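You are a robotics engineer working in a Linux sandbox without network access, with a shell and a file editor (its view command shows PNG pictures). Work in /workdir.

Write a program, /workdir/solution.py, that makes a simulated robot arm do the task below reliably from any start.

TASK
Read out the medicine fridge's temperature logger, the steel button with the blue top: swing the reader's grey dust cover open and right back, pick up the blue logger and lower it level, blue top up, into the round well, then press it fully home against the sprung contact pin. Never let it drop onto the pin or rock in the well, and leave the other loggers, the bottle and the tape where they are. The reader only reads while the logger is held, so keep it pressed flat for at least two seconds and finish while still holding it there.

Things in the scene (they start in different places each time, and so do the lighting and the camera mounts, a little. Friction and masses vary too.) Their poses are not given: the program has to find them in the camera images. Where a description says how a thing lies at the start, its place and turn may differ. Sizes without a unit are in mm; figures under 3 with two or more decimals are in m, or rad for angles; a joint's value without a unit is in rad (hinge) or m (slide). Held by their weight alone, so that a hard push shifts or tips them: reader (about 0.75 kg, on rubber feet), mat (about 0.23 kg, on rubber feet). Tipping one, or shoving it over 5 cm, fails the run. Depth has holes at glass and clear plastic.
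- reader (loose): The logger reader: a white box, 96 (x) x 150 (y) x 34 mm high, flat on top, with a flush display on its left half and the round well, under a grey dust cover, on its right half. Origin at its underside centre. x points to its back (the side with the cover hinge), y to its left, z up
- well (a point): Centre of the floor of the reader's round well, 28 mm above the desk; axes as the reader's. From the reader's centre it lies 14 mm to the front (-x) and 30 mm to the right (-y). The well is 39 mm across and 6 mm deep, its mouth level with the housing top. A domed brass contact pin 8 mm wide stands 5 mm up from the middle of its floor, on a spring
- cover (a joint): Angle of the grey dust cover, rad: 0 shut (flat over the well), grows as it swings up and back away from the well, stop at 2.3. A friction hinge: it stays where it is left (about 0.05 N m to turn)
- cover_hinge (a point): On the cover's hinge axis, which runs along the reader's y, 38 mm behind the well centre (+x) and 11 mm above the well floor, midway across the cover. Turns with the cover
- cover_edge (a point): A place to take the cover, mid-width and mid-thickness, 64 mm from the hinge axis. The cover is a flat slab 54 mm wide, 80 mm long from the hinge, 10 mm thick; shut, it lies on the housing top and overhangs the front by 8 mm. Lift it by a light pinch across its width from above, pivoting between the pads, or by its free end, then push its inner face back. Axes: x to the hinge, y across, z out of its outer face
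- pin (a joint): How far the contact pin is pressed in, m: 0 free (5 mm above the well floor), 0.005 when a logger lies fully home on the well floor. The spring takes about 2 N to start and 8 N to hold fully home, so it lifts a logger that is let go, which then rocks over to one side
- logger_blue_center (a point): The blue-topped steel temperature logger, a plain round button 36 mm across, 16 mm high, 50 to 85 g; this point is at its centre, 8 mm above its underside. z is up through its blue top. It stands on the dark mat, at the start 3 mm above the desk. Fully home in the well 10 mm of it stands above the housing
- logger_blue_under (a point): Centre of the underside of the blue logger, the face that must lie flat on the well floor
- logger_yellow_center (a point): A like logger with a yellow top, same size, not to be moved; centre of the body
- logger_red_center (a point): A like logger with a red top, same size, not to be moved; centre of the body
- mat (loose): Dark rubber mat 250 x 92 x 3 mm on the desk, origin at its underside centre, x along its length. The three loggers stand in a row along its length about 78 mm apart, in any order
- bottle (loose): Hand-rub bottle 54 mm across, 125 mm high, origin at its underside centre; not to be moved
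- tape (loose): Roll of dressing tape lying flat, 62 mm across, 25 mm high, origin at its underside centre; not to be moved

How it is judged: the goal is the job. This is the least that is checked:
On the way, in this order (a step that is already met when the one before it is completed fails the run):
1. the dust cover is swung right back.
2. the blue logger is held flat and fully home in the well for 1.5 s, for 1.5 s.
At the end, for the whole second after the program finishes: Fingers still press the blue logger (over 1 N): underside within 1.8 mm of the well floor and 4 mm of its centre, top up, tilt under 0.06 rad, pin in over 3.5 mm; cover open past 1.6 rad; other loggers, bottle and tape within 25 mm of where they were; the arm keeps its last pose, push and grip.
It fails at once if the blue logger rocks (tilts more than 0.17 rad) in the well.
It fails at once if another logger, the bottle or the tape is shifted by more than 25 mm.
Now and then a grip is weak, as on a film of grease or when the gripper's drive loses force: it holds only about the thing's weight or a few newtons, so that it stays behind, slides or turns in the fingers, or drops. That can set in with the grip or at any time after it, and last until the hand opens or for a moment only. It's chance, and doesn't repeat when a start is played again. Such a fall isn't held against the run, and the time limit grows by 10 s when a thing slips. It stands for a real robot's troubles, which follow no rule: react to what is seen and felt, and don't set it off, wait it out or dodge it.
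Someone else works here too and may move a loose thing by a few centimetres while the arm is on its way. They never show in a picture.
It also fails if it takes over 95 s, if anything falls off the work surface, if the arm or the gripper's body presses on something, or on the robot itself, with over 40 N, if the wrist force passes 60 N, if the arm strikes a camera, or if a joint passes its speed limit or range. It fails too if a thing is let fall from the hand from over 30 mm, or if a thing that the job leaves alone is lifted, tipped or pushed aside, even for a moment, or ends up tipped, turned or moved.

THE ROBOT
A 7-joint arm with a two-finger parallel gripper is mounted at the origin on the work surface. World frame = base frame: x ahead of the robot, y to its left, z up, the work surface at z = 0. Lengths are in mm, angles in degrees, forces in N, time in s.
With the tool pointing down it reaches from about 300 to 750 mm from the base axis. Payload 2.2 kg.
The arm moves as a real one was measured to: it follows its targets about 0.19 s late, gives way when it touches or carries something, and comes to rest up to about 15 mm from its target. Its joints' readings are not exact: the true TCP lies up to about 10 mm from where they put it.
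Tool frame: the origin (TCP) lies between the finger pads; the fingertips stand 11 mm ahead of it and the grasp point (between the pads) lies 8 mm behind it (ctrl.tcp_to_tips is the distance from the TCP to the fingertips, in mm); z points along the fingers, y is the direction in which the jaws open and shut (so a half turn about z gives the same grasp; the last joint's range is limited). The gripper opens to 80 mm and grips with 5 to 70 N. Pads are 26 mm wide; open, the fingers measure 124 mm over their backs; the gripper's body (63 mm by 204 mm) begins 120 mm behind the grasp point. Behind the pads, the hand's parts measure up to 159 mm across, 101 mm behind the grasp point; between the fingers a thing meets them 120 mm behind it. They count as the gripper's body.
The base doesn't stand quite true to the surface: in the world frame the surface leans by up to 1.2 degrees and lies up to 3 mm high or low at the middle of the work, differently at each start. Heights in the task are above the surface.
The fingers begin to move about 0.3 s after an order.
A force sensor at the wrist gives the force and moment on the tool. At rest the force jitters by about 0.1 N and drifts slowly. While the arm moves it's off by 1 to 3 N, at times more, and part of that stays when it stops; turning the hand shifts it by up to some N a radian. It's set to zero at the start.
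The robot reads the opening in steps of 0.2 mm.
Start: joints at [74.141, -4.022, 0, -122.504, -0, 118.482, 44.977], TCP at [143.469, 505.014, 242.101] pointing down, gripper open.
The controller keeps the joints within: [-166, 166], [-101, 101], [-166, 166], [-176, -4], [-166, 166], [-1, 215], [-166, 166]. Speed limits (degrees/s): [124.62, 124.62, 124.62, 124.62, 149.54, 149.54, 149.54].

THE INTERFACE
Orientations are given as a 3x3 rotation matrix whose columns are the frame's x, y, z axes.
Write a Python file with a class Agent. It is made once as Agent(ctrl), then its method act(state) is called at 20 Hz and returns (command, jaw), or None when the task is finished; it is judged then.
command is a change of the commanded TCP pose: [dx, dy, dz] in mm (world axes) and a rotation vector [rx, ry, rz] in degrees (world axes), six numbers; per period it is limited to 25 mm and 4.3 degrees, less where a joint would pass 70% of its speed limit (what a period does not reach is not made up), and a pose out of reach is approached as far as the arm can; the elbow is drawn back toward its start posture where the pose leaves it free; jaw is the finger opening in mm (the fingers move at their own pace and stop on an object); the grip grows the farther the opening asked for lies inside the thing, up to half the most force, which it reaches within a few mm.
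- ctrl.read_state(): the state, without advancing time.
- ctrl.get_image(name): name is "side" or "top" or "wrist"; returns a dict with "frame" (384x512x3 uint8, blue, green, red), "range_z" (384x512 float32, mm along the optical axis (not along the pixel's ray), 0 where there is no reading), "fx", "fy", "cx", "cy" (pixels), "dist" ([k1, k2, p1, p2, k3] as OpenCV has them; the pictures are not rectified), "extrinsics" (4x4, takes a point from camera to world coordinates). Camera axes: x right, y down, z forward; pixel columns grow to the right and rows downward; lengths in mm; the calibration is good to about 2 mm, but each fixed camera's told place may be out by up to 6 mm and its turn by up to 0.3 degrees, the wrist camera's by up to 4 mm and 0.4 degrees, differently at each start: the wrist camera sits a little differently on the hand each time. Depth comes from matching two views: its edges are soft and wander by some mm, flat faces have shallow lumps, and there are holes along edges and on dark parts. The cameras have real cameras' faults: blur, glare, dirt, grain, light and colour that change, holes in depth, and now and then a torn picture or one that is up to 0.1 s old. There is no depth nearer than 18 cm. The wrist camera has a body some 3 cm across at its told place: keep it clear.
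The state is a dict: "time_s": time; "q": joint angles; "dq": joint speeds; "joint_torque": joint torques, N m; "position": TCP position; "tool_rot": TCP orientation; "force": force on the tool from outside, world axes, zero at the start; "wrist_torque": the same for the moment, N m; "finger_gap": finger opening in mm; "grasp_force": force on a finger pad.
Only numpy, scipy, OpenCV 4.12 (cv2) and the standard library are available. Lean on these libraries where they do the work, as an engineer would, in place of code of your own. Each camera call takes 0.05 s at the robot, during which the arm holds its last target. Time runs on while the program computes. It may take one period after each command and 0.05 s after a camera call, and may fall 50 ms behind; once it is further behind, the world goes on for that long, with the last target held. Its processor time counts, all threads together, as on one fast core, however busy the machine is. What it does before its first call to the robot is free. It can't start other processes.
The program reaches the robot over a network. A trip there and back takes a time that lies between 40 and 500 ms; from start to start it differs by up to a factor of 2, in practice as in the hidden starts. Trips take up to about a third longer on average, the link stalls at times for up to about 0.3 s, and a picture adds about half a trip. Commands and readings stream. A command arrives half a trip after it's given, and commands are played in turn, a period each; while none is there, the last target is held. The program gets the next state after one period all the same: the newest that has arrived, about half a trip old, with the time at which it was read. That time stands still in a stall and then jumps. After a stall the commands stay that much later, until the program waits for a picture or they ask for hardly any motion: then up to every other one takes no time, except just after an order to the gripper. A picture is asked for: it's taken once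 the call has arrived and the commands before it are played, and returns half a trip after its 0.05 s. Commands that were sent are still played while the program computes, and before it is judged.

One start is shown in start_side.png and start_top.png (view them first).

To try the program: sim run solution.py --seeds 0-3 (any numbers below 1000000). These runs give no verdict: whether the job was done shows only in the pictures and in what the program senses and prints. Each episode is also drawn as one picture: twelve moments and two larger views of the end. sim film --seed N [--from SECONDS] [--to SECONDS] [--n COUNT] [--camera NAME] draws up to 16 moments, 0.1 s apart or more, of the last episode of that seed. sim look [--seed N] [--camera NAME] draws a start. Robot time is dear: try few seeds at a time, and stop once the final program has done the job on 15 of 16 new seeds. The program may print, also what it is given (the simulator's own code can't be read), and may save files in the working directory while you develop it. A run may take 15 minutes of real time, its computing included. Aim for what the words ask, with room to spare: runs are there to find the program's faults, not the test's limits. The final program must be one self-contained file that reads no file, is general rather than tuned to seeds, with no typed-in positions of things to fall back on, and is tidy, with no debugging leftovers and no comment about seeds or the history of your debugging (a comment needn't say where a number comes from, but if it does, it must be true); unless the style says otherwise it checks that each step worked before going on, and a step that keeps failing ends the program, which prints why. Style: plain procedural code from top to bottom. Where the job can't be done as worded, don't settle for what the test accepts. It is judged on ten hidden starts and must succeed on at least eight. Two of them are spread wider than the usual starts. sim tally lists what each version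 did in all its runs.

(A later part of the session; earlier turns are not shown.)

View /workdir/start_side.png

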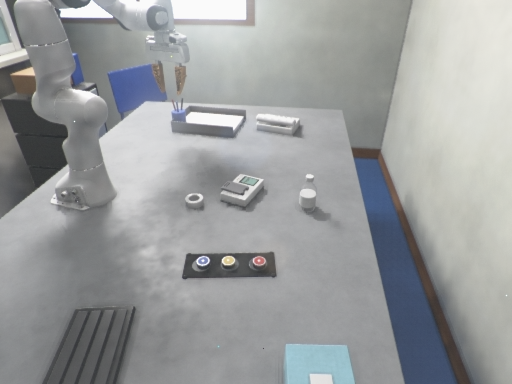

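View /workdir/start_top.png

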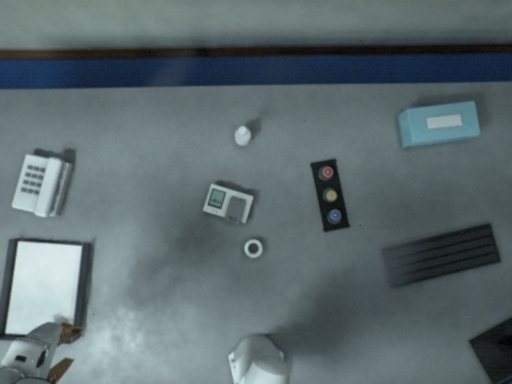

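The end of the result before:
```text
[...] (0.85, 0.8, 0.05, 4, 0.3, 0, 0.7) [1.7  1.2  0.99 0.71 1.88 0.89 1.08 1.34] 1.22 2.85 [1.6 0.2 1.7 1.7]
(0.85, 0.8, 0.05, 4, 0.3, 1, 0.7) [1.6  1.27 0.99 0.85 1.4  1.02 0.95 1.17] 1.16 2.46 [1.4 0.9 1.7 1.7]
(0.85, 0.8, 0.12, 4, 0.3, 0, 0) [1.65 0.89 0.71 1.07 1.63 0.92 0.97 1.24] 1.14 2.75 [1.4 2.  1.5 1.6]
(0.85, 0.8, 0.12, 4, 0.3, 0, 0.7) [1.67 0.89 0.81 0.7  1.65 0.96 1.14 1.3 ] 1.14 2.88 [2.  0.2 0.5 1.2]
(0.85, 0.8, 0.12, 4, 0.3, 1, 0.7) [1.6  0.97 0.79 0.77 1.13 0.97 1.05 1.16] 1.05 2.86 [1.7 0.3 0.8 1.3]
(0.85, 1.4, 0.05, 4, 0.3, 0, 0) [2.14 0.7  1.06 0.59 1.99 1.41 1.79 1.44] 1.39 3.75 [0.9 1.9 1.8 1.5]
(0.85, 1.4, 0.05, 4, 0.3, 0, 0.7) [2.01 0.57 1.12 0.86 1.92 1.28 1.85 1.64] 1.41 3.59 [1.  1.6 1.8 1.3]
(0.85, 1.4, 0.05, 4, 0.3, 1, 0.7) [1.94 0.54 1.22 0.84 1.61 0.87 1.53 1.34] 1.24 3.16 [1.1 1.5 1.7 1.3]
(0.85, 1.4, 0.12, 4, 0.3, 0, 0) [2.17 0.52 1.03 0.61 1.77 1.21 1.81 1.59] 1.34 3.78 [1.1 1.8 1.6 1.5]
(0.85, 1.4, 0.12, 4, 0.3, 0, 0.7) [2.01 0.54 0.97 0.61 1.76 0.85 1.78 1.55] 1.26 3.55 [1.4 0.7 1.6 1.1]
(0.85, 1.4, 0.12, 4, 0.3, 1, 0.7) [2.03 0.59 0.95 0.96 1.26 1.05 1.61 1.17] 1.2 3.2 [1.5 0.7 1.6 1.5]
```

```bash
cd /workdir/dev; cat > t2.py <<'EOF'
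from tune import *
P=[]
for seed,(c,delay,fs) in enumerate([([430,0,70],2,1),([580,100,70],3,1.15),([480,-200,70],4,.87),([520,0,70],5,1)]):
    E,m=run(np.array(c,float),delay,fs,.9,.8,.12,4,seed,.3,1,.7);P.append((str(c),np.arange(len(E))*.05,E[:,[0,1,2,4]],(-6,6)))
plot(P,'../m.png',H=260)
EOF
python3 t2.py
```

View /workdir/m.png

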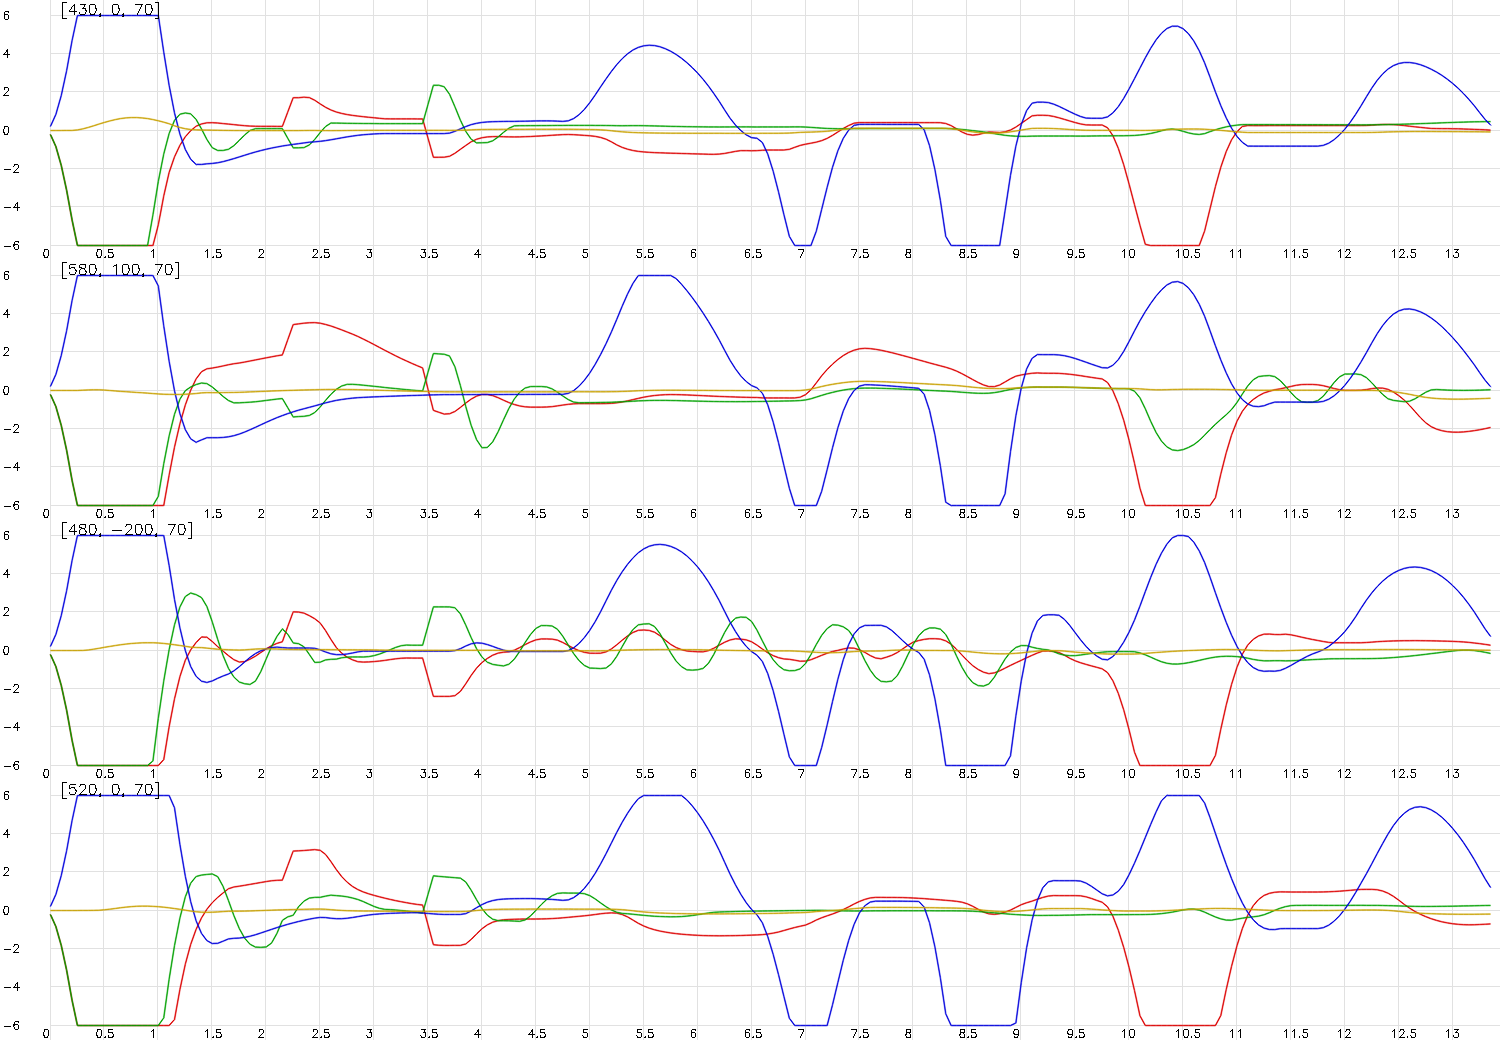

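```bash
cd /workdir; cat > dev/v5.py <<'EOF'
import pickle,glob,numpy as np,cv2
np.set_printoptions(precision=3,suppress=True,linewidth=200)
log,imgs=pickle.load(open(glob.glob('data/p1_*')[0],'rb'))
def Km(im): return np.array([[im['fx'],0,im['cx']],[0,im['fy'],im['cy']],[0,0,1]])
def cloud(im):
    u,v=np.meshgrid(np.arange(512.),np.arange(384.));n=cv2.undistortPoints(np.dstack([u,v]).reshape(-1,1,2),Km(im),np.array(im['dist'])).reshape(384,512,2)
    E=np.array(im['extrinsics']);return (np.dstack([n,np.ones((384,512))])*im['range_z'][...,None])@E[:3,:3].T+E[:3,3]
out=[]
for k in (0,3,9):
    im=imgs[k][1];P=cloud(im);ok=(im['range_z']>0)&(abs(P[...,0]-500)<250)&(abs(P[...,1])<330);m=ok&(abs(P[...,2])<25)
    for it in range(5):
        A=np.dstack([P[...,:2]-[500,0],np.ones((384,512))]);c=np.linalg.lstsq(A[m],P[m][:,2],rcond=None)[0];h=P[...,2]-A@c;m=ok&(abs(h)<2.5*h[m].std())
    print(imgs[k][0],c,h[m].std())
    a=cv2.applyColorMap(np.uint8(np.clip((h+5)/55,0,1)*255),cv2.COLORMAP_TURBO);a[im['range_z']==0]=0
    b=cv2.applyColorMap(np.uint8(np.clip((h+3)/6,0,1)*255),cv2.COLORMAP_TURBO);b[im['range_z']==0]=0
    out.append(np.vstack([a,b]))
    print(np.median(h[(h>28)&(h<39)&ok]),np.median(h[(h>39)&(h<50)&ok]))
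cv2.imwrite('m.png',np.hstack(out))
m=(h>28)&(h<39)&ok;print(cv2.minAreaRect(np.float32(P[m][:,:2])))
f=im['frame'];cv2.imwrite('m2.png',cv2.resize(f[20:240,40:360],None,fx=4,fy=4,interpolation=cv2.INTER_CUBIC))
EOF
python3 dev/v5.py
```

View /workdir/m.png

View /workdir/m2.png

```text
top [-0.016  0.005 -2.41 ] 2.7358004398590317
33.46769162716992 44.80238956504977
wrist [-0.01  -0.006  5.682] 1.1022804385920817
34.48658861568037 46.7481348261748
wrist [-0.01  -0.006  5.688] 0.9086858684075638
34.53165989923327 46.99348560234705
((486.3058776855469, 104.01849365234375), (299.1551818847656, 174.85269165039062), 42.93408966064453)
```

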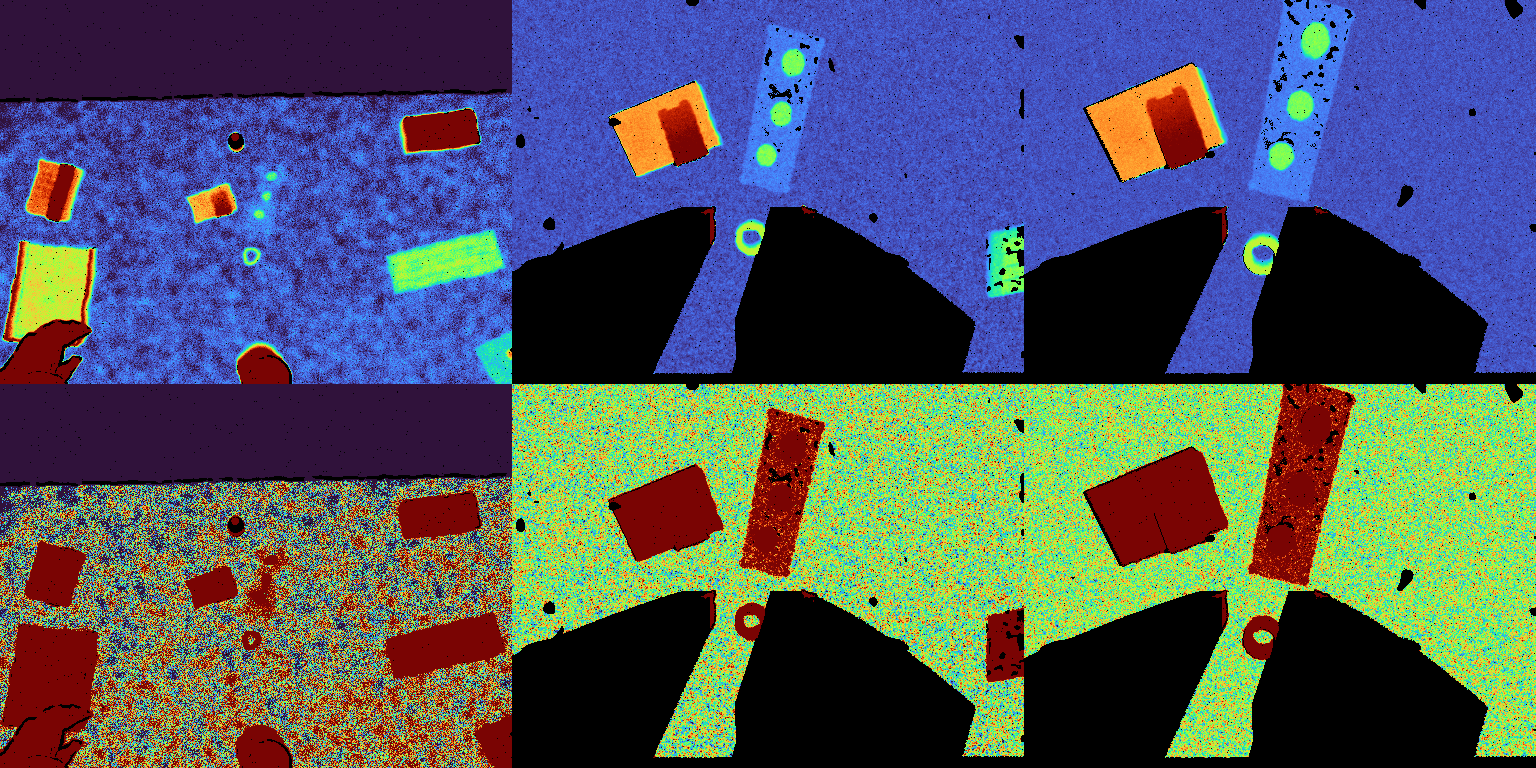

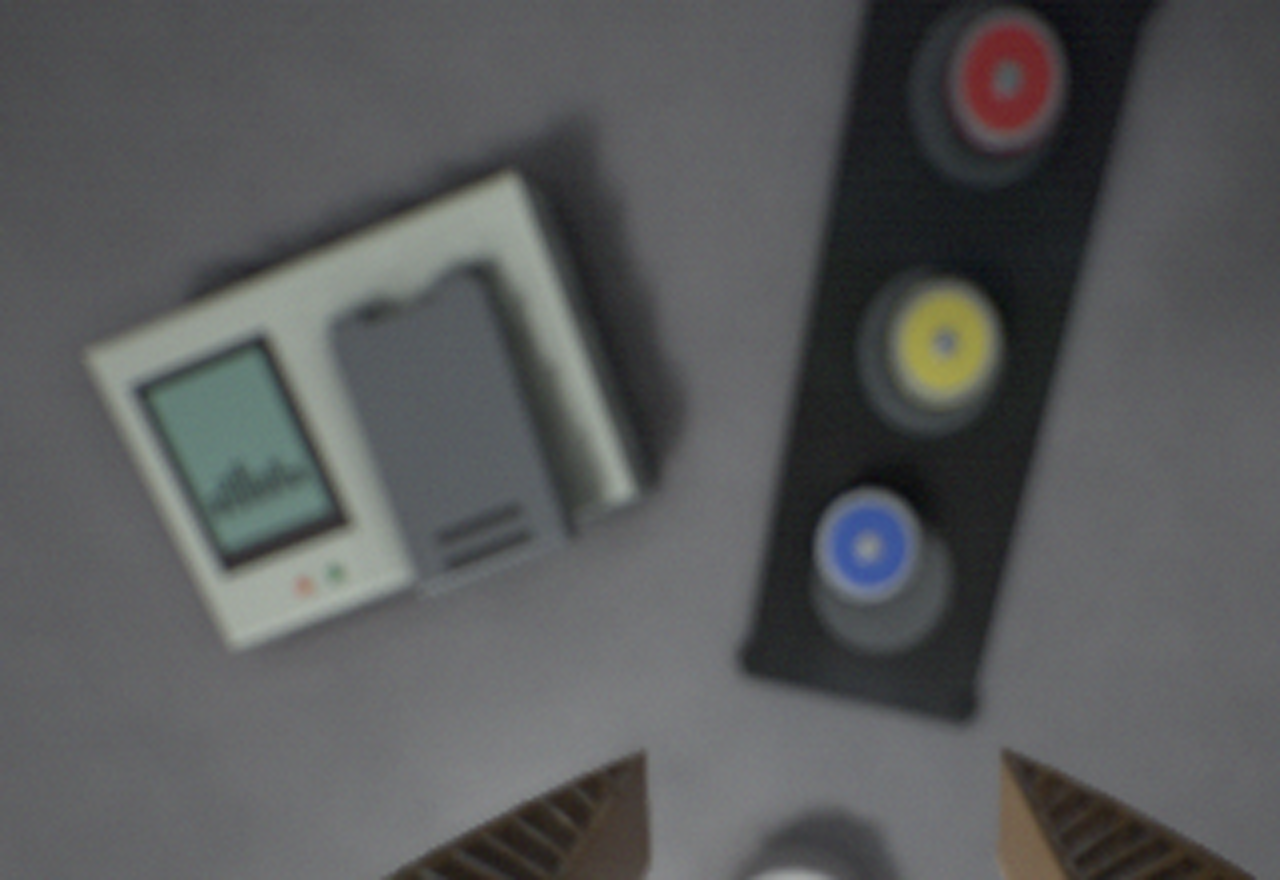

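```bash
cd /workdir; cat >> dev/v5.py <<'EOF'
from scipy import ndimage
lab,n=ndimage.label(ndimage.binary_opening((h>31)&ok,iterations=2));m=(lab==np.argmax(np.bincount(lab.ravel())[1:])+1)&(h<38)
(cx,cy),sz,ang=cv2.minAreaRect(np.float32(P[m][:,:2]));print(cx,cy,sz,ang)
a=np.radians(ang if sz[0]<sz[1] else ang-90)
X,Y=np.meshgrid(np.arange(70,-70,-1/6),np.arange(95,-95,-1/6),indexing='ij')
wx=cx+X*np.cos(a)-Y*np.sin(a);wy=cy+X*np.sin(a)+Y*np.cos(a);wz=c[0]*(wx-500)+c[1]*wy+c[2]+34.3
E=np.array(im['extrinsics']);C=(np.dstack([wx,wy,wz])-E[:3,3])@E[:3,:3]
r=cv2.remap(f,np.float32(C[...,0]/C[...,2]*im['fx']+im['cx']),np.float32(C[...,1]/C[...,2]*im['fy']+im['cy']),cv2.INTER_CUBIC)
cv2.imwrite('m2.png',r)
g=r.mean(2)
from scipy.signal import find_peaks
for prof,ax in ((g[:,(95-50)*6:(95-25)*6].mean(1),X[:,0]),(g[(70-20)*6:(70-0)*6].mean(0),Y[0]),(g[(70-44)*6:(70-38)*6].mean(0),Y[0])):
    d=np.gradient(ndimage.gaussian_filter1d(prof,3));pk=find_peaks(abs(d),height=.8)[0];print([(round(ax[k],1),round(d[k],1)) for k in pk])
EOF
python3 dev/v5.py | sed 's/np.float64//g'
```

View /workdir/m2.png

```text
top [-0.016  0.005 -2.41 ] 2.7358004398590317
33.46769162716992 44.80238956504977
wrist [-0.01  -0.006  5.682] 1.1022804385920817
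34.48658861568037 46.7481348261748
wrist [-0.01  -0.006  5.688] 0.9086858684075638
34.53165989923327 46.99348560234705
((486.3058776855469, 104.01849365234375), (299.1551818847656, 174.85269165039062), 42.93408966064453)
539.0317993164062 154.17864990234375 (103.7179946899414, 151.2220001220703) 18.052392959594727
[((50.5), (2.9)), ((37.0), (-3.8)), ((33.2), (2.1)), ((1.3), (-0.8)), ((-5.5), (1.2)), ((-7.0), (1.2)), ((-17.5), (-2.5)), ((-22.3), (4.1)), ((-46.5), (-3.1))]
[((75.0), (1.9)), ((67.0), (-2.8)), ((62.2), (1.8)), ((22.2), (-2.1)), ((17.7), (2.9)), ((2.0), (-1.4)), ((-51.3), (-1.2)), ((-52.7), (-1.1)), ((-62.2), (2.1)), ((-76.7), (-3.2)), ((-80.3), (-1.1))]
[((75.2), (1.8)), ((-74.8), (-2.8)), ((-76.3), (-3.1)), ((-80.3), (-1.0))]
```

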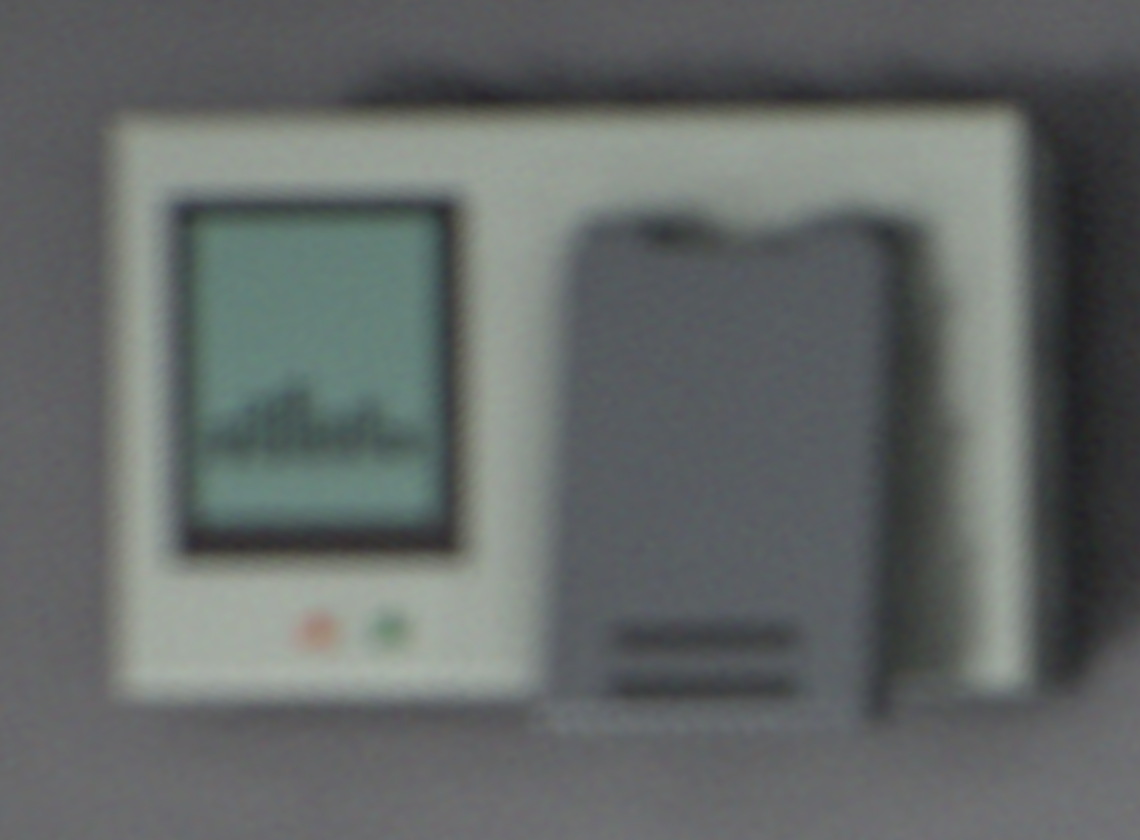

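```bash
cd /workdir; cat > solution.py <<'EOF'
"""Read out the blue temperature logger: open the reader's cover, seat the logger, hold it home.

Lengths are in mm, angles in rad, forces in N. Steps that move the arm are generators:
each yield hands one command to the robot and receives the next state.
"""
from collections import deque
from types import SimpleNamespace

import cv2
import numpy as np
from scipy.ndimage import gaussian_filter1d
from scipy.optimize import least_squares
from scipy.spatial.transform import Rotation

# The reader, in a frame at the centre of its top face (x to the back, y to the left).
HOUSING_HEIGHT = 34.0
HOUSING = (-48.0, 48.0, -75.0, 75.0)
DISPLAY = (-24.2, 35.0, 18.0, 67.0)
WELL = np.array([-14.0, -30.0, 0.0])
WELL_DEPTH = 6.0
HINGE = np.array([24.0, -30.0, 5.0])
REST_PLACE = np.array([-14.0, 38.0, 0.0])
COVER_WIDTH, COVER_LENGTH, COVER_THICKNESS = 54.0, 80.0, 10.0
COVER_PINCH_RADIUS = 64.0
COVER_STOP, COVER_OPEN = 2.3, 2.2

LOGGER_WIDTH, LOGGER_HEIGHT = 36.0, 16.0
GRIP_HEIGHT = 8.5       # fingertips above the logger's underside
PRESS_FORCE = 14.0
HOLD_TIME = 3.0
TRIES = 4

# The arm: link table (a, d, alpha), and stiffness and friction of joints 2, 4 and 6 in SI units.
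PERIOD = 0.05
LINKS = [(0, 333, 0), (0, 0, -90), (0, 316, 90), (82.5, 0, 90), (-82.5, 384, -90), (0, 0, 90)]
FLANGE_TO_TCP = 194.3
FLANGE_STIFFNESS = np.diag([390.0, 390.0, -10.0])
JOINT_STIFFNESS = np.diag([30.0, 25.0, 25.0])
JOINT_FRICTION = 0.85 * np.array([1.0, 0.8, 0.43])
SIDEWAYS_SLACK = 1.7
UP = np.array([0.0, 0.0, 1.0])


class StepFailed(Exception):
    """A step could not be done; the text says why."""


# ---------------------------------------------------------------- geometry

def to_world(frame, points):
    return np.asarray(points) @ frame[:3, :3].T + frame[:3, 3]


def to_local(frame, points):
    return (np.asarray(points) - frame[:3, 3]) @ frame[:3, :3]


def make_frame(origin, normal, yaw):
    y_axis = np.cross(normal, [np.cos(yaw), np.sin(yaw), 0.0])
    y_axis /= np.linalg.norm(y_axis)
    frame = np.eye(4)
    frame[:3] = np.column_stack([np.cross(y_axis, normal), y_axis, normal, origin])
    return frame


def yaw_of(frame):
    return np.arctan2(frame[1, 0], frame[0, 0])


def tool_down(frame):
    """Tool orientation that points into the frame's xy plane, with the jaws along its y."""
    return frame[:3, :3] @ np.diag([1.0, -1.0, -1.0])


def cover_direction(angle):
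    return np.array([-np.cos(angle), 0.0, np.sin(angle)])


# ---------------------------------------------------------------- seeing

def make_view(shot):
    """A picture with its pixel rays, world points, the desk plane and heights above the desk."""
    camera = np.asarray(shot["extrinsics"], float)
    matrix = np.array([[shot["fx"], 0, shot["cx"]], [0, shot["fy"], shot["cy"]], [0, 0, 1]])
    dist = np.asarray(shot["dist"], float)
    depth = shot["range_z"]
    pixels = np.indices(depth.shape, np.float32)[::-1].reshape(2, -1).T
    flat = cv2.undistortPoints(np.ascontiguousarray(pixels)[:, None], matrix, dist)[:, 0]
    rays = (flat @ camera[:3, :2].T + camera[:3, 2]).reshape(*depth.shape, 3)
    points = camera[:3, 3] + rays * np.where(depth > 0, depth, np.nan)[..., None]

    sample = points[::4, ::4].reshape(-1, 3)
    sample = sample[(np.abs(sample[:, 2]) < 25) & (np.hypot(sample[:, 0], sample[:, 1]) < 800)]
    if len(sample) < 300:
        return None
    design = np.column_stack([sample[:, :2], np.ones(len(sample))])
    keep = np.ones(len(sample), bool)
    for _ in range(6):
        plane = np.linalg.lstsq(design[keep], sample[keep, 2], rcond=None)[0]
        misfit = np.abs(design @ plane - sample[:, 2])
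        keep = misfit < 3 * np.median(misfit[keep])
    normal = np.array([-plane[0], -plane[1], 1.0])
    normal /= np.linalg.norm(normal)
    return SimpleNamespace(image=shot["frame"], camera=camera, matrix=matrix, dist=dist, rays=rays,
                           points=points, normal=normal, desk=plane[2] * normal[2],
                           height=points @ normal - plane[2] * normal[2])


def point_at_height(view, xy, height):
    z = (view.desk + height - view.normal[:2] @ xy) / view.normal[2]
    return np.array([xy[0], xy[1], z])


def find_reader_roughly(view, centre, span):
    """Match the housing's outline to a plan of the heights; None if nothing fits."""
    cell = 4.0
    size = int(2 * span / cell)
    known = np.isfinite(view.height)
    height, xy = view.height[known], view.points[known][:, :2]
    votes = 1.0 * (np.abs(height - HOUSING_HEIGHT) < 6) - (height < 26)
    limits = [(c - span, c + span) for c in centre[:2]]
    plan = np.float32(np.sign(np.histogram2d(*xy.T, size, limits, weights=votes)[0]))
    x, y = cell * (np.indices((57, 57)) - 28)
    best = (0.0, None, None)
    for yaw in np.radians(np.arange(-84, 85, 4)):
        outside = np.maximum(np.abs(x * np.cos(yaw) + y * np.sin(yaw)) - HOUSING[1],
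                             np.abs(y * np.cos(yaw) - x * np.sin(yaw)) - HOUSING[3])
        outline = np.float32(np.where(outside < 0, 1, -1) * (outside < 20))
        score = cv2.filter2D(plan, -1, outline / np.abs(outline).sum(), borderType=cv2.BORDER_CONSTANT)
        best = max(best, (score.max(), np.unravel_index(score.argmax(), score.shape), yaw), key=lambda b: b[0])
    score, index, yaw = best
    if score < 0.25:
        return None
    xy = centre[:2] - span + cell * (np.array(index) + 0.5)
    return make_frame(point_at_height(view, xy, HOUSING_HEIGHT), view.normal, yaw)


def outline_points(rectangle, sign):
    """Points along a rectangle's sides, each with the direction in which the picture gets darker."""
    x0, x1, y0, y1 = rectangle
    rows = [(x, y, 0, sign * s, 0, 0) for x, s in ((x0, -1), (x1, 1)) for y in np.arange(y0 + 6, y1 - 5, 3)]
    rows += [(x, y, 0, 0, sign * s, 0) for y, s in ((y0, -1), (y1, 1)) for x in np.arange(x0 + 6, x1 - 5, 3)]
    return np.array(rows)


def find_reader(view, near):
    """Frame of the reader's top face, fitted to the edges of the housing and the display."""
    reader = find_reader_roughly(view, near[:3, 3], 180)
    if reader is None:
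        return None
    local = to_local(reader, view.points[np.abs(view.height - HOUSING_HEIGHT) < 4])
    top = local[(np.abs(local[:, 0]) < HOUSING[1] - 8) & (np.abs(local[:, 1]) < HOUSING[3] - 8)]
    if len(top) < 200:
        return None
    reader[:3, 3] += view.normal * np.median(top[:, 2])

    display = outline_points(DISPLAY, -1)
    spots, darker = np.hsplit(np.vstack([display, outline_points(HOUSING, 1)]), 2)
    lever = np.column_stack([darker[:, :2], np.cross(spots, darker)[:, 2]])
    grey = cv2.GaussianBlur(np.float32(view.image).mean(axis=2), (0, 0), 0.7)
    for reach in (8.0, 4.0, 2.5):
        steps = np.arange(-reach, reach + 0.01, 0.125)
        probes = to_local(view.camera, to_world(reader, spots[:, None] + steps[:, None] * darker[:, None]))
        pixels = probes @ view.matrix.T
        pixels = np.float32(pixels[..., :2] / pixels[..., 2:])
        profiles = cv2.remap(grey, pixels, None, cv2.INTER_CUBIC, borderMode=cv2.BORDER_REPLICATE)
        slope = -gaussian_filter1d(profiles, 4, axis=1, order=1, mode="nearest")
        offset, strength = steps[slope.argmax(axis=1)], slope.max(axis=1)
        clear = (strength > 0.35 * np.percentile(strength, 80)) & (np.abs(offset) < 0.8 * reach)
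        if clear.sum() < 40:
            return None
        shift = least_squares(lambda s: lever[clear] @ s - offset[clear], np.zeros(3),
                              loss="cauchy", f_scale=reach / 6, x_scale=[1, 1, 0.02]).x
        reader = make_frame(to_world(reader, [shift[0], shift[1], 0]), view.normal, yaw_of(reader) + shift[2])
    agree = clear & (np.abs(lever @ shift - offset) < 1.0)
    return reader if agree[:len(display)].mean() > 0.5 else None


def find_cover_angle(view, reader):
    local = to_local(reader, view.points[view.height > HOUSING_HEIGHT + 4]) - HINGE
    radius = np.hypot(local[:, 0], local[:, 2])
    on_cover = (np.abs(local[:, 1]) < 18) & (radius > 35) & (radius < COVER_LENGTH + 3)
    if on_cover.sum() < 60:
        return None
    angles = np.arctan2(local[on_cover, 2], -local[on_cover, 0])
    eye = to_local(reader, view.camera[:3, 3]) - HINGE
    seen_from = np.arctan2(eye[2], -eye[0]) - np.median(angles)
    face = np.clip(seen_from / 0.25, -1, 1) * np.arcsin(COVER_THICKNESS / 2 / radius[on_cover])
    return float(np.median(angles - face))


def find_blue_top(view, height=None):
    """Centre of the blue logger's top, at the given height above the desk or else the measured one."""
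    colour = cv2.GaussianBlur(np.float32(view.image), (0, 0), 0.8)
    colour /= np.median(colour[::4, ::4][np.abs(view.height[::4, ::4]) < 4], axis=0)
    blueness = (colour[..., 0] - colour[..., 1:].max(axis=2)) / (colour[..., 0] + 0.3)
    count, labels, stats, _ = cv2.connectedComponentsWithStats(np.uint8(blueness > 0.13))
    best = (0.0, None)
    for label in range(1, count):
        left, top, width, tall, area = stats[label]
        if not 12 < area < 3000:
            continue
        box = np.s_[top:top + tall, left:left + width]
        blob = labels[box] == label
        strength = np.percentile(blueness[box][blob], 80)
        disc = np.zeros(blob.shape, np.uint8)
        cv2.fillConvexPoly(disc, cv2.convexHull(cv2.findNonZero(np.uint8(blob & (blueness[box] > strength / 2)))), 1)
        disc = disc > 0
        measured = view.height[box][disc]
        measured = measured[np.isfinite(measured)]
        if height is None and len(measured) < 0.2 * disc.sum():
            continue
        level = np.median(measured) if height is None else height
        eye, rays = view.camera[:3, 3], view.rays[box][disc]
        spots = eye + rays * ((view.desk + level - eye @ view.normal) / (rays @ view.normal))[:, None]
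        across = 4 * np.sqrt(np.linalg.eigvalsh(np.cov(spots[:, :2].T)))
        centre = spots.mean(axis=0)
        plausible = 18 < across[0] and across[1] < 42 and np.hypot(*centre[:2]) < 800
        if plausible and (height is not None or 7 < level < 75) and strength > best[0]:
            best = (strength, centre)
    return best[1]


def look(arm, camera, find, what):
    """Take pictures until `find` makes something of one; returns the view and the finding."""
    for _ in range(TRIES):
        view = make_view(arm.ctrl.get_image(camera))
        found = None if view is None else find(view)
        if found is not None:
            return view, found
    raise StepFailed(f"the {camera} camera does not find {what}")


def look_at_reader(arm, near):
    def find(view):
        reader = find_reader(view, near)
        angle = None if reader is None else find_cover_angle(view, reader)
        return None if angle is None else (reader, angle)
    return look(arm, "wrist", find, "the reader and its cover")[1]


def tool_frame(arm, view):
    """Where the tool was when a wrist picture was taken."""
    return view.camera @ arm.tool_in_camera


# ---------------------------------------------------------------- moving

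def make_arm(ctrl, state):
    position, rotation = np.array(state["position"], float), np.array(state["tool_rot"], float)
    tool = np.eye(4)
    tool[:3] = np.column_stack([rotation, position])
    camera = np.asarray(ctrl.get_image("wrist")["extrinsics"], float)
    return SimpleNamespace(
        ctrl=ctrl, state=state, tips=float(ctrl.tcp_to_tips), jaw=80.0,
        tool_in_camera=np.linalg.inv(camera) @ tool,
        goal=position.copy(), rotation=rotation.copy(), sent=(position, rotation),
        trail=deque([position] * 5, 5), expected=position.copy(), forces=deque([np.zeros(3)], 8),
        trim=np.zeros(6), trimming=np.ones(6), push=0.0)


def lead(state, wanted, push):
    """How far the target must lead the tool (mm, rad) to overcome joint friction and press down."""
    position = np.asarray(state["position"])
    outward = np.append(position[:2] / np.hypot(*position[:2]), 0.0)
    sideways = np.cross(UP, outward)
    in_plane = np.zeros((3, 6))
    in_plane[0, :3], in_plane[1, :3], in_plane[2, 3:] = outward, UP, sideways
    joints, frame = [], np.eye(4)
    for (a, d, alpha), q in zip(LINKS, state["q"]):
        link = np.eye(4)
        link[:3, :3] = Rotation.from_euler("XZ", [alpha, q], degrees=True).as_matrix()
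        link[:3, 3] = [a, 0, 0] + d * link[:3, 2]
        frame = frame @ link
        joints.append(frame)
    axes, origins = np.array(joints[1::2])[:, :3, 2], np.array(joints[1::2])[:, :3, 3]
    flange = position - FLANGE_TO_TCP * np.asarray(state["tool_rot"])[:, 2]
    at_tcp, at_flange = (in_plane @ np.hstack([np.cross(axes, p - origins) / 1000, axes]).T
                         for p in (position, flange))
    stiffness = at_flange.T @ FLANGE_STIFFNESS @ at_flange + JOINT_STIFFNESS
    to_si = np.repeat([0.001, 1.0], 3)
    turning = np.clip(np.linalg.solve(at_tcp, in_plane @ (wanted * to_si)) / 0.002, -1, 1)
    torque = JOINT_FRICTION * turning - push * at_tcp[1]
    offset = in_plane.T @ at_tcp @ np.linalg.solve(stiffness, torque) / to_si
    offset[:3] += SIDEWAYS_SLACK * sideways * np.clip(wanted[:3] @ sideways, -1, 1)
    return offset


def tick(arm):
    """One period of steering to the goal: friction is fed forward, and what remains is integrated."""
    state = arm.state
    velocity = (arm.goal - arm.trail[-1]) / PERIOD
    arm.trail.append(arm.goal.copy())
    arm.expected += 0.3 * (arm.trail[0] - arm.expected)
    turn = Rotation.from_matrix(arm.rotation @ np.transpose(state["tool_rot"])).as_rotvec()
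    if np.linalg.norm(arm.goal - arm.expected) < 8 and np.linalg.norm(turn) < 0.04:
        error = np.append(np.clip(arm.expected - state["position"], -4, 4), turn)
        arm.trim += 0.9 * PERIOD * arm.trimming * error
        arm.trim = np.clip(arm.trim, -np.repeat([15, 0.04], 3), np.repeat([15, 0.04], 3))
    wanted = np.append(arm.goal + 0.3 * velocity - state["position"], turn)
    offset = arm.trim + lead(state, wanted, arm.push)
    position = arm.goal + offset[:3]
    rotation = Rotation.from_rotvec(offset[3:]).as_matrix() @ arm.rotation
    command = np.append(position - arm.sent[0],
                        Rotation.from_matrix(rotation @ arm.sent[1].T).as_rotvec(degrees=True))
    arm.sent = (position, rotation)
    arm.state = yield command, arm.jaw
    arm.forces.append(np.asarray(arm.state["force"]))


def wait(arm, seconds):
    for _ in range(round(seconds / PERIOD)):
        yield from tick(arm)


def force(arm, readings=2):
    return np.mean(list(arm.forces)[-readings:], axis=0)


def move(arm, goal, rotation=None, speed=180.0):
    start, start_rotation = arm.goal.copy(), arm.rotation
    turn = np.zeros(3) if rotation is None else Rotation.from_matrix(rotation @ start_rotation.T).as_rotvec()
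    distance = np.linalg.norm(goal - start)
    seconds = max(distance / speed, np.sqrt(distance / 120), np.linalg.norm(turn) / 0.7, 0.2)
    for t in np.linspace(0, 1, round(seconds / PERIOD) + 1)[1:]:
        share = t * t * (3 - 2 * t)
        arm.goal = start + share * (goal - start)
        arm.rotation = Rotation.from_rotvec(share * turn).as_matrix() @ start_rotation
        yield from tick(arm)


def settle(arm, within, seconds=2.5):
    """Wait until the tool has stayed near the goal and almost still for a quarter of a second."""
    recent = deque(maxlen=5)
    for _ in range(round(seconds / PERIOD)):
        yield from tick(arm)
        recent.append(np.asarray(arm.state["position"]))
        if (len(recent) == 5 and np.linalg.norm(recent[-1] - arm.goal) < within
                and np.linalg.norm(np.ptp(recent, axis=0)) < 0.4):
            return


def set_jaw(arm, opening):
    arm.jaw = opening
    yield from wait(arm, 0.5)
    recent = deque(maxlen=4)
    for _ in range(40):
        yield from tick(arm)
        recent.append(arm.state["finger_gap"])
        if len(recent) == 4 and np.ptp(recent) < 0.3:
            return


def descend(arm, normal, distance, speed=10.0):
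    """Go down by up to `distance`; returns the TCP position at which something was felt, or None."""
    start, unloaded = arm.goal.copy(), force(arm, 5)
    for depth in np.arange(0, distance + 0.4 * speed, speed * PERIOD):
        arm.goal = start - normal * min(depth, distance)
        yield from tick(arm)
        if (force(arm) - unloaded) @ normal > 2.0:
            touch = np.asarray(arm.state["position"])
            arm.goal += normal * ((touch - arm.goal) @ normal)
            arm.trail.extend([arm.goal.copy()] * 5)
            arm.expected = arm.goal.copy()
            return touch
    return None


def rise_to(arm, z):
    if arm.goal[2] < z:
        yield from move(arm, np.append(arm.goal[:2], z))


# ---------------------------------------------------------------- the cover

def swing_cover(arm, reader, angle):
    """Carry the pinched cover along its arc to the stop, giving way to forces across the arc."""
    axes, unloaded = reader[:3, :3], force(arm, 5)
    centre = arm.goal - axes @ (COVER_PINCH_RADIUS * cover_direction(angle))
    end = COVER_STOP + 0.07
    arm.trimming[:3] = 0
    rate = 0.0
    while angle < end:
        rate = min(rate + PERIOD, 0.6, 0.15 + (end - angle))
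        angle += rate * PERIOD
        arm.goal = centre + axes @ (COVER_PINCH_RADIUS * cover_direction(angle))
        yield from tick(arm)
        spoke = (arm.state["position"] - centre) @ axes
        along = axes @ cover_direction(np.arctan2(spoke[2], -spoke[0]) + np.pi / 2)
        load = force(arm, 3) - unloaded
        if -load @ along > 5.0:
            break
        centre += 2.5 * PERIOD * (load - along * (load @ along))
    else:
        yield from wait(arm, 0.3)
    arm.goal = np.array(arm.state["position"])
    yield from set_jaw(arm, COVER_WIDTH + 18)
    arm.trimming[:3] = 1


def open_cover(arm, reader):
    """Swing the cover right back; returns the reader's frame as last seen."""
    for attempt in range(TRIES + 1):
        yield from move(arm, to_world(reader, WELL + [0, 0, 100 + arm.tips]), tool_down(reader), 220)
        yield from settle(arm, 8)
        reader, angle = look_at_reader(arm, reader)
        print(f"cover at {angle:.2f} rad")
        if angle > COVER_OPEN:
            return reader
        if attempt == TRIES:
            break

        arm.jaw = COVER_WIDTH + 22
        for _ in range(TRIES):
            pinch = HINGE + COVER_PINCH_RADIUS * cover_direction(angle)
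            tips_height = HINGE[2] + COVER_LENGTH * np.sin(angle) + 20
            yield from move(arm, to_world(reader, [pinch[0], pinch[1], tips_height + arm.tips]), tool_down(reader))
            yield from settle(arm, 3)
            before = to_world(reader, pinch)
            reader, angle = look_at_reader(arm, reader)
            pinch = HINGE + COVER_PINCH_RADIUS * cover_direction(angle)
            if np.linalg.norm(to_world(reader, pinch) - before) < 5:
                break

        normal, start = reader[:3, 2], max(pinch[2] + 3, 12)
        yield from move(arm, to_world(reader, [pinch[0], pinch[1], start + arm.tips]), tool_down(reader))
        yield from settle(arm, 2)
        touch = yield from descend(arm, normal, start - (pinch[2] - 12))
        if touch is not None:
            yield from move(arm, arm.goal + normal * 1.5)
        if touch is None or to_local(reader, touch)[2] - arm.tips < 7:
            yield from set_jaw(arm, COVER_WIDTH - 0.8)
            yield from swing_cover(arm, reader, angle)
        yield from rise_to(arm, reader[2, 3] + 100 + arm.tips)
    raise StepFailed("the cover does not stay right back")


# ---------------------------------------------------------------- the logger

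def locate_held_logger(arm, view, grip):
    """The held logger's top centre in the tool frame, taken to lie at the depth it was gripped at."""
    tool = tool_frame(arm, view)
    top = find_blue_top(view, to_world(tool, grip) @ view.normal - view.desk)
    return None if top is None else to_local(tool, top)


def pick_logger(arm, top, yaw):
    """Grip the logger by its upper half; returns its top centre in the tool frame, or None."""
    arm.jaw = LOGGER_WIDTH + 22
    normal = -arm.rotation[:, 2]
    yield from move(arm, np.append(top[:2], arm.goal[2]), tool_down(make_frame(top, normal, yaw)))
    yield from settle(arm, 10)
    view, top = look(arm, "wrist", find_blue_top, "the blue logger")
    for _ in range(TRIES):
        yield from move(arm, top + view.normal * (22 + arm.tips), tool_down(make_frame(top, view.normal, yaw)))
        yield from settle(arm, 3)
        before = top
        view, top = look(arm, "wrist", find_blue_top, "the blue logger")
        if np.linalg.norm(top - before) < 5:
            break

    normal = view.normal
    yield from move(arm, top + normal * (6 + arm.tips))
    yield from settle(arm, 2)
    touch = yield from descend(arm, normal, 6 + LOGGER_HEIGHT + 8, 12)
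    if touch is None or (top - touch) @ normal + arm.tips < LOGGER_HEIGHT - 7:
        print("the fingertips did not reach the surface beside the logger")
        return None
    yield from move(arm, arm.goal + normal * GRIP_HEIGHT)
    yield from settle(arm, 0.7)
    yield from set_jaw(arm, LOGGER_WIDTH - 12)
    if abs(arm.state["finger_gap"] - LOGGER_WIDTH) > 4:
        print("the fingers closed without the logger")
        return None
    grip = np.array([0, 0, (arm.state["position"] - top) @ normal])
    print("grip", grip, (arm.state["position"] - touch) @ normal, arm.state["finger_gap"], arm.state["grasp_force"])
    return look(arm, "wrist", lambda v: locate_held_logger(arm, v, grip), "the logger in the fingers")[1]


def holding(arm):
    return arm.state["finger_gap"] > LOGGER_WIDTH - 4


def seat_logger(arm, reader, grip):
    for _ in range(TRIES):
        under = grip + [0, 0, LOGGER_HEIGHT]
        yield from move(arm, to_world(reader, WELL + [0, 0, 12]) - tool_down(reader) @ under, tool_down(reader))
        yield from settle(arm, 1.5)
        before = to_world(reader, WELL)
        view, reader = look(arm, "wrist", lambda v: find_reader(v, reader), "the reader")
        seen = locate_held_logger(arm, view, grip)
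        print("held", grip, seen, to_world(reader, WELL) - before)
        if np.linalg.norm(to_world(reader, WELL) - before) < 3:
            break
    under = seen + [0, 0, LOGGER_HEIGHT]
    normal, unloaded = reader[:3, 2], force(arm, 8)
    for height in np.arange(12, -3, -0.25):
        arm.goal = to_world(reader, WELL + [0, 0, height]) - arm.rotation @ under
        yield from tick(arm)
    arm.trimming[:3] = 0
    for k in range(100):
        arm.push = min(PRESS_FORCE, arm.push + 0.3)
        arm.goal = to_world(reader, WELL + [0, 0, max(-6, -3 - 0.1 * k)]) - arm.rotation @ under
        yield from tick(arm)
        if k % 5 == 0:
            print(np.round(to_local(reader, arm.state["position"] + arm.state["tool_rot"] @ under) - WELL, 1), np.round(force(arm) - unloaded, 1))
    view, reader = look(arm, "wrist", lambda v: find_reader(v, reader), "the reader")
    print(locate_held_logger(arm, view, grip))


def read_out_logger(ctrl, state):
    arm = make_arm(ctrl, state)
    overview, reader = look(arm, "top", lambda v: find_reader_roughly(v, np.array([450.0, 0.0]), 450), "the reader")
    top = look(arm, "top", find_blue_top, "the blue logger")[1]
    reader = yield from open_cover(arm, reader)
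    grip = yield from pick_logger(arm, top, yaw_of(reader))
    yield from rise_to(arm, reader[2, 3] + 15 + GRIP_HEIGHT + arm.tips)
    yield from seat_logger(arm, reader, grip)


class Agent:
    def __init__(self, ctrl):
        self.ctrl = ctrl
        self.script = None

    def act(self, state):
        try:
            if self.script is None:
                self.script = read_out_logger(self.ctrl, state)
                return next(self.script)
            return self.script.send(state)
        except StopIteration:
            return None
        except StepFailed as reason:
            print(f"stopped: {reason}")
            return None
EOF
cat > dev/tail.py <<'EOF'

# ---- development logging
import pickle as _pk, time as _tm
_Base = Agent
_make_arm = make_arm
_D = dict(log=[], imgs=[], arm=None)
def make_arm(c, s):
    _D['arm'] = _make_arm(c, s); return _D['arm']
_print = print
def print(*a): _print('%5.1f' % (_D['log'][-1][0]['time_s'] if _D['log'] else 0), *a)
class _C:
    def __init__(s, c): s.c = c; s.tcp_to_tips = c.tcp_to_tips; s.read_state = c.read_state
    def get_image(s, n):
        im = s.c.get_image(n); _D['imgs'].append((n, dict(im), dict(s.c.read_state()))); return im
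class Agent(_Base):
    def __init__(s, c):
        np.set_printoptions(precision=2, suppress=True); _D.update(log=[], imgs=[]); super().__init__(_C(c))
    def act(s, st):
        r = None
        try:
            r = super().act(st); a = _D['arm']
            _D['log'].append((dict(st), a.goal.copy(), a.rotation.copy(), a.jaw, a.sent[0].copy(), a.trim.copy(), a.push))
        finally:
            if r is None or st['time_s'] > 93 and len(_D['log']) % 40 == 0:
                fn = f'/workdir/data/r_{int(_tm.time()*10)}.pkl'; _pk.dump((_D['log'], _D['imgs']), open(fn, 'wb')); print(fn)
        return r
EOF
cat > dev/off.py <<'EOF'
import sys,pickle,glob,time;sys.path.insert(0,'/workdir')
from solution import *
np.set_printoptions(precision=2,suppress=True,linewidth=200)
log,imgs=pickle.load(open(glob.glob('data/p1_*')[0],'rb'))
t=time.time();v=make_view(imgs[0][1]);print(time.time()-t);r=find_reader_roughly(v,np.array([450.,0]),450);print(time.time()-t,r[:3,3],np.degrees(yaw_of(r)),find_blue_top(v))
for k in (3,6,7,8,9):
    t=time.time();v=make_view(imgs[k][1]);t1=time.time();q=find_reader(v,r);t2=time.time();print(q[:3,3],np.degrees(yaw_of(q)),find_cover_angle(v,q),find_blue_top(v),t1-t,t2-t1,time.time()-t2)
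EOF
OMP_NUM_THREADS=1 python3 dev/off.py
```

```text
0.031942129135131836
0.12776994705200195 [538.   164.    31.43] 20.009044422506133 [497.12   0.43  16.26]
[542.15 153.58  39.09] 18.99162247829172 0.12327673513888321 [501.82 -11.09  25.94] 0.02563309669494629 0.06142306327819824 0.009908676147460938
[542.11 153.45  39.09] 18.996593055914644 0.12448028920957777 [502.04 -11.44  25.92] 0.021795988082885742 0.0512392520904541 0.009825468063354492
[542.16 153.39  39.06] 19.038532582843786 0.12388242224509832 [502.   -11.43  25.96] 0.019068479537963867 0.04993391036987305 0.009364604949951172
[542.21 153.35  39.08] 19.087278780429777 0.1259068748145907 [502.   -11.59  25.86] 0.018891096115112305 0.05301618576049805 0.01019430160522461
[541.74 154.42  39.04] 18.985228368832676 0.12360631624488225 [502.04 -10.37  25.84] 0.021506786346435547 0.051357269287109375 0.010245323181152344
```

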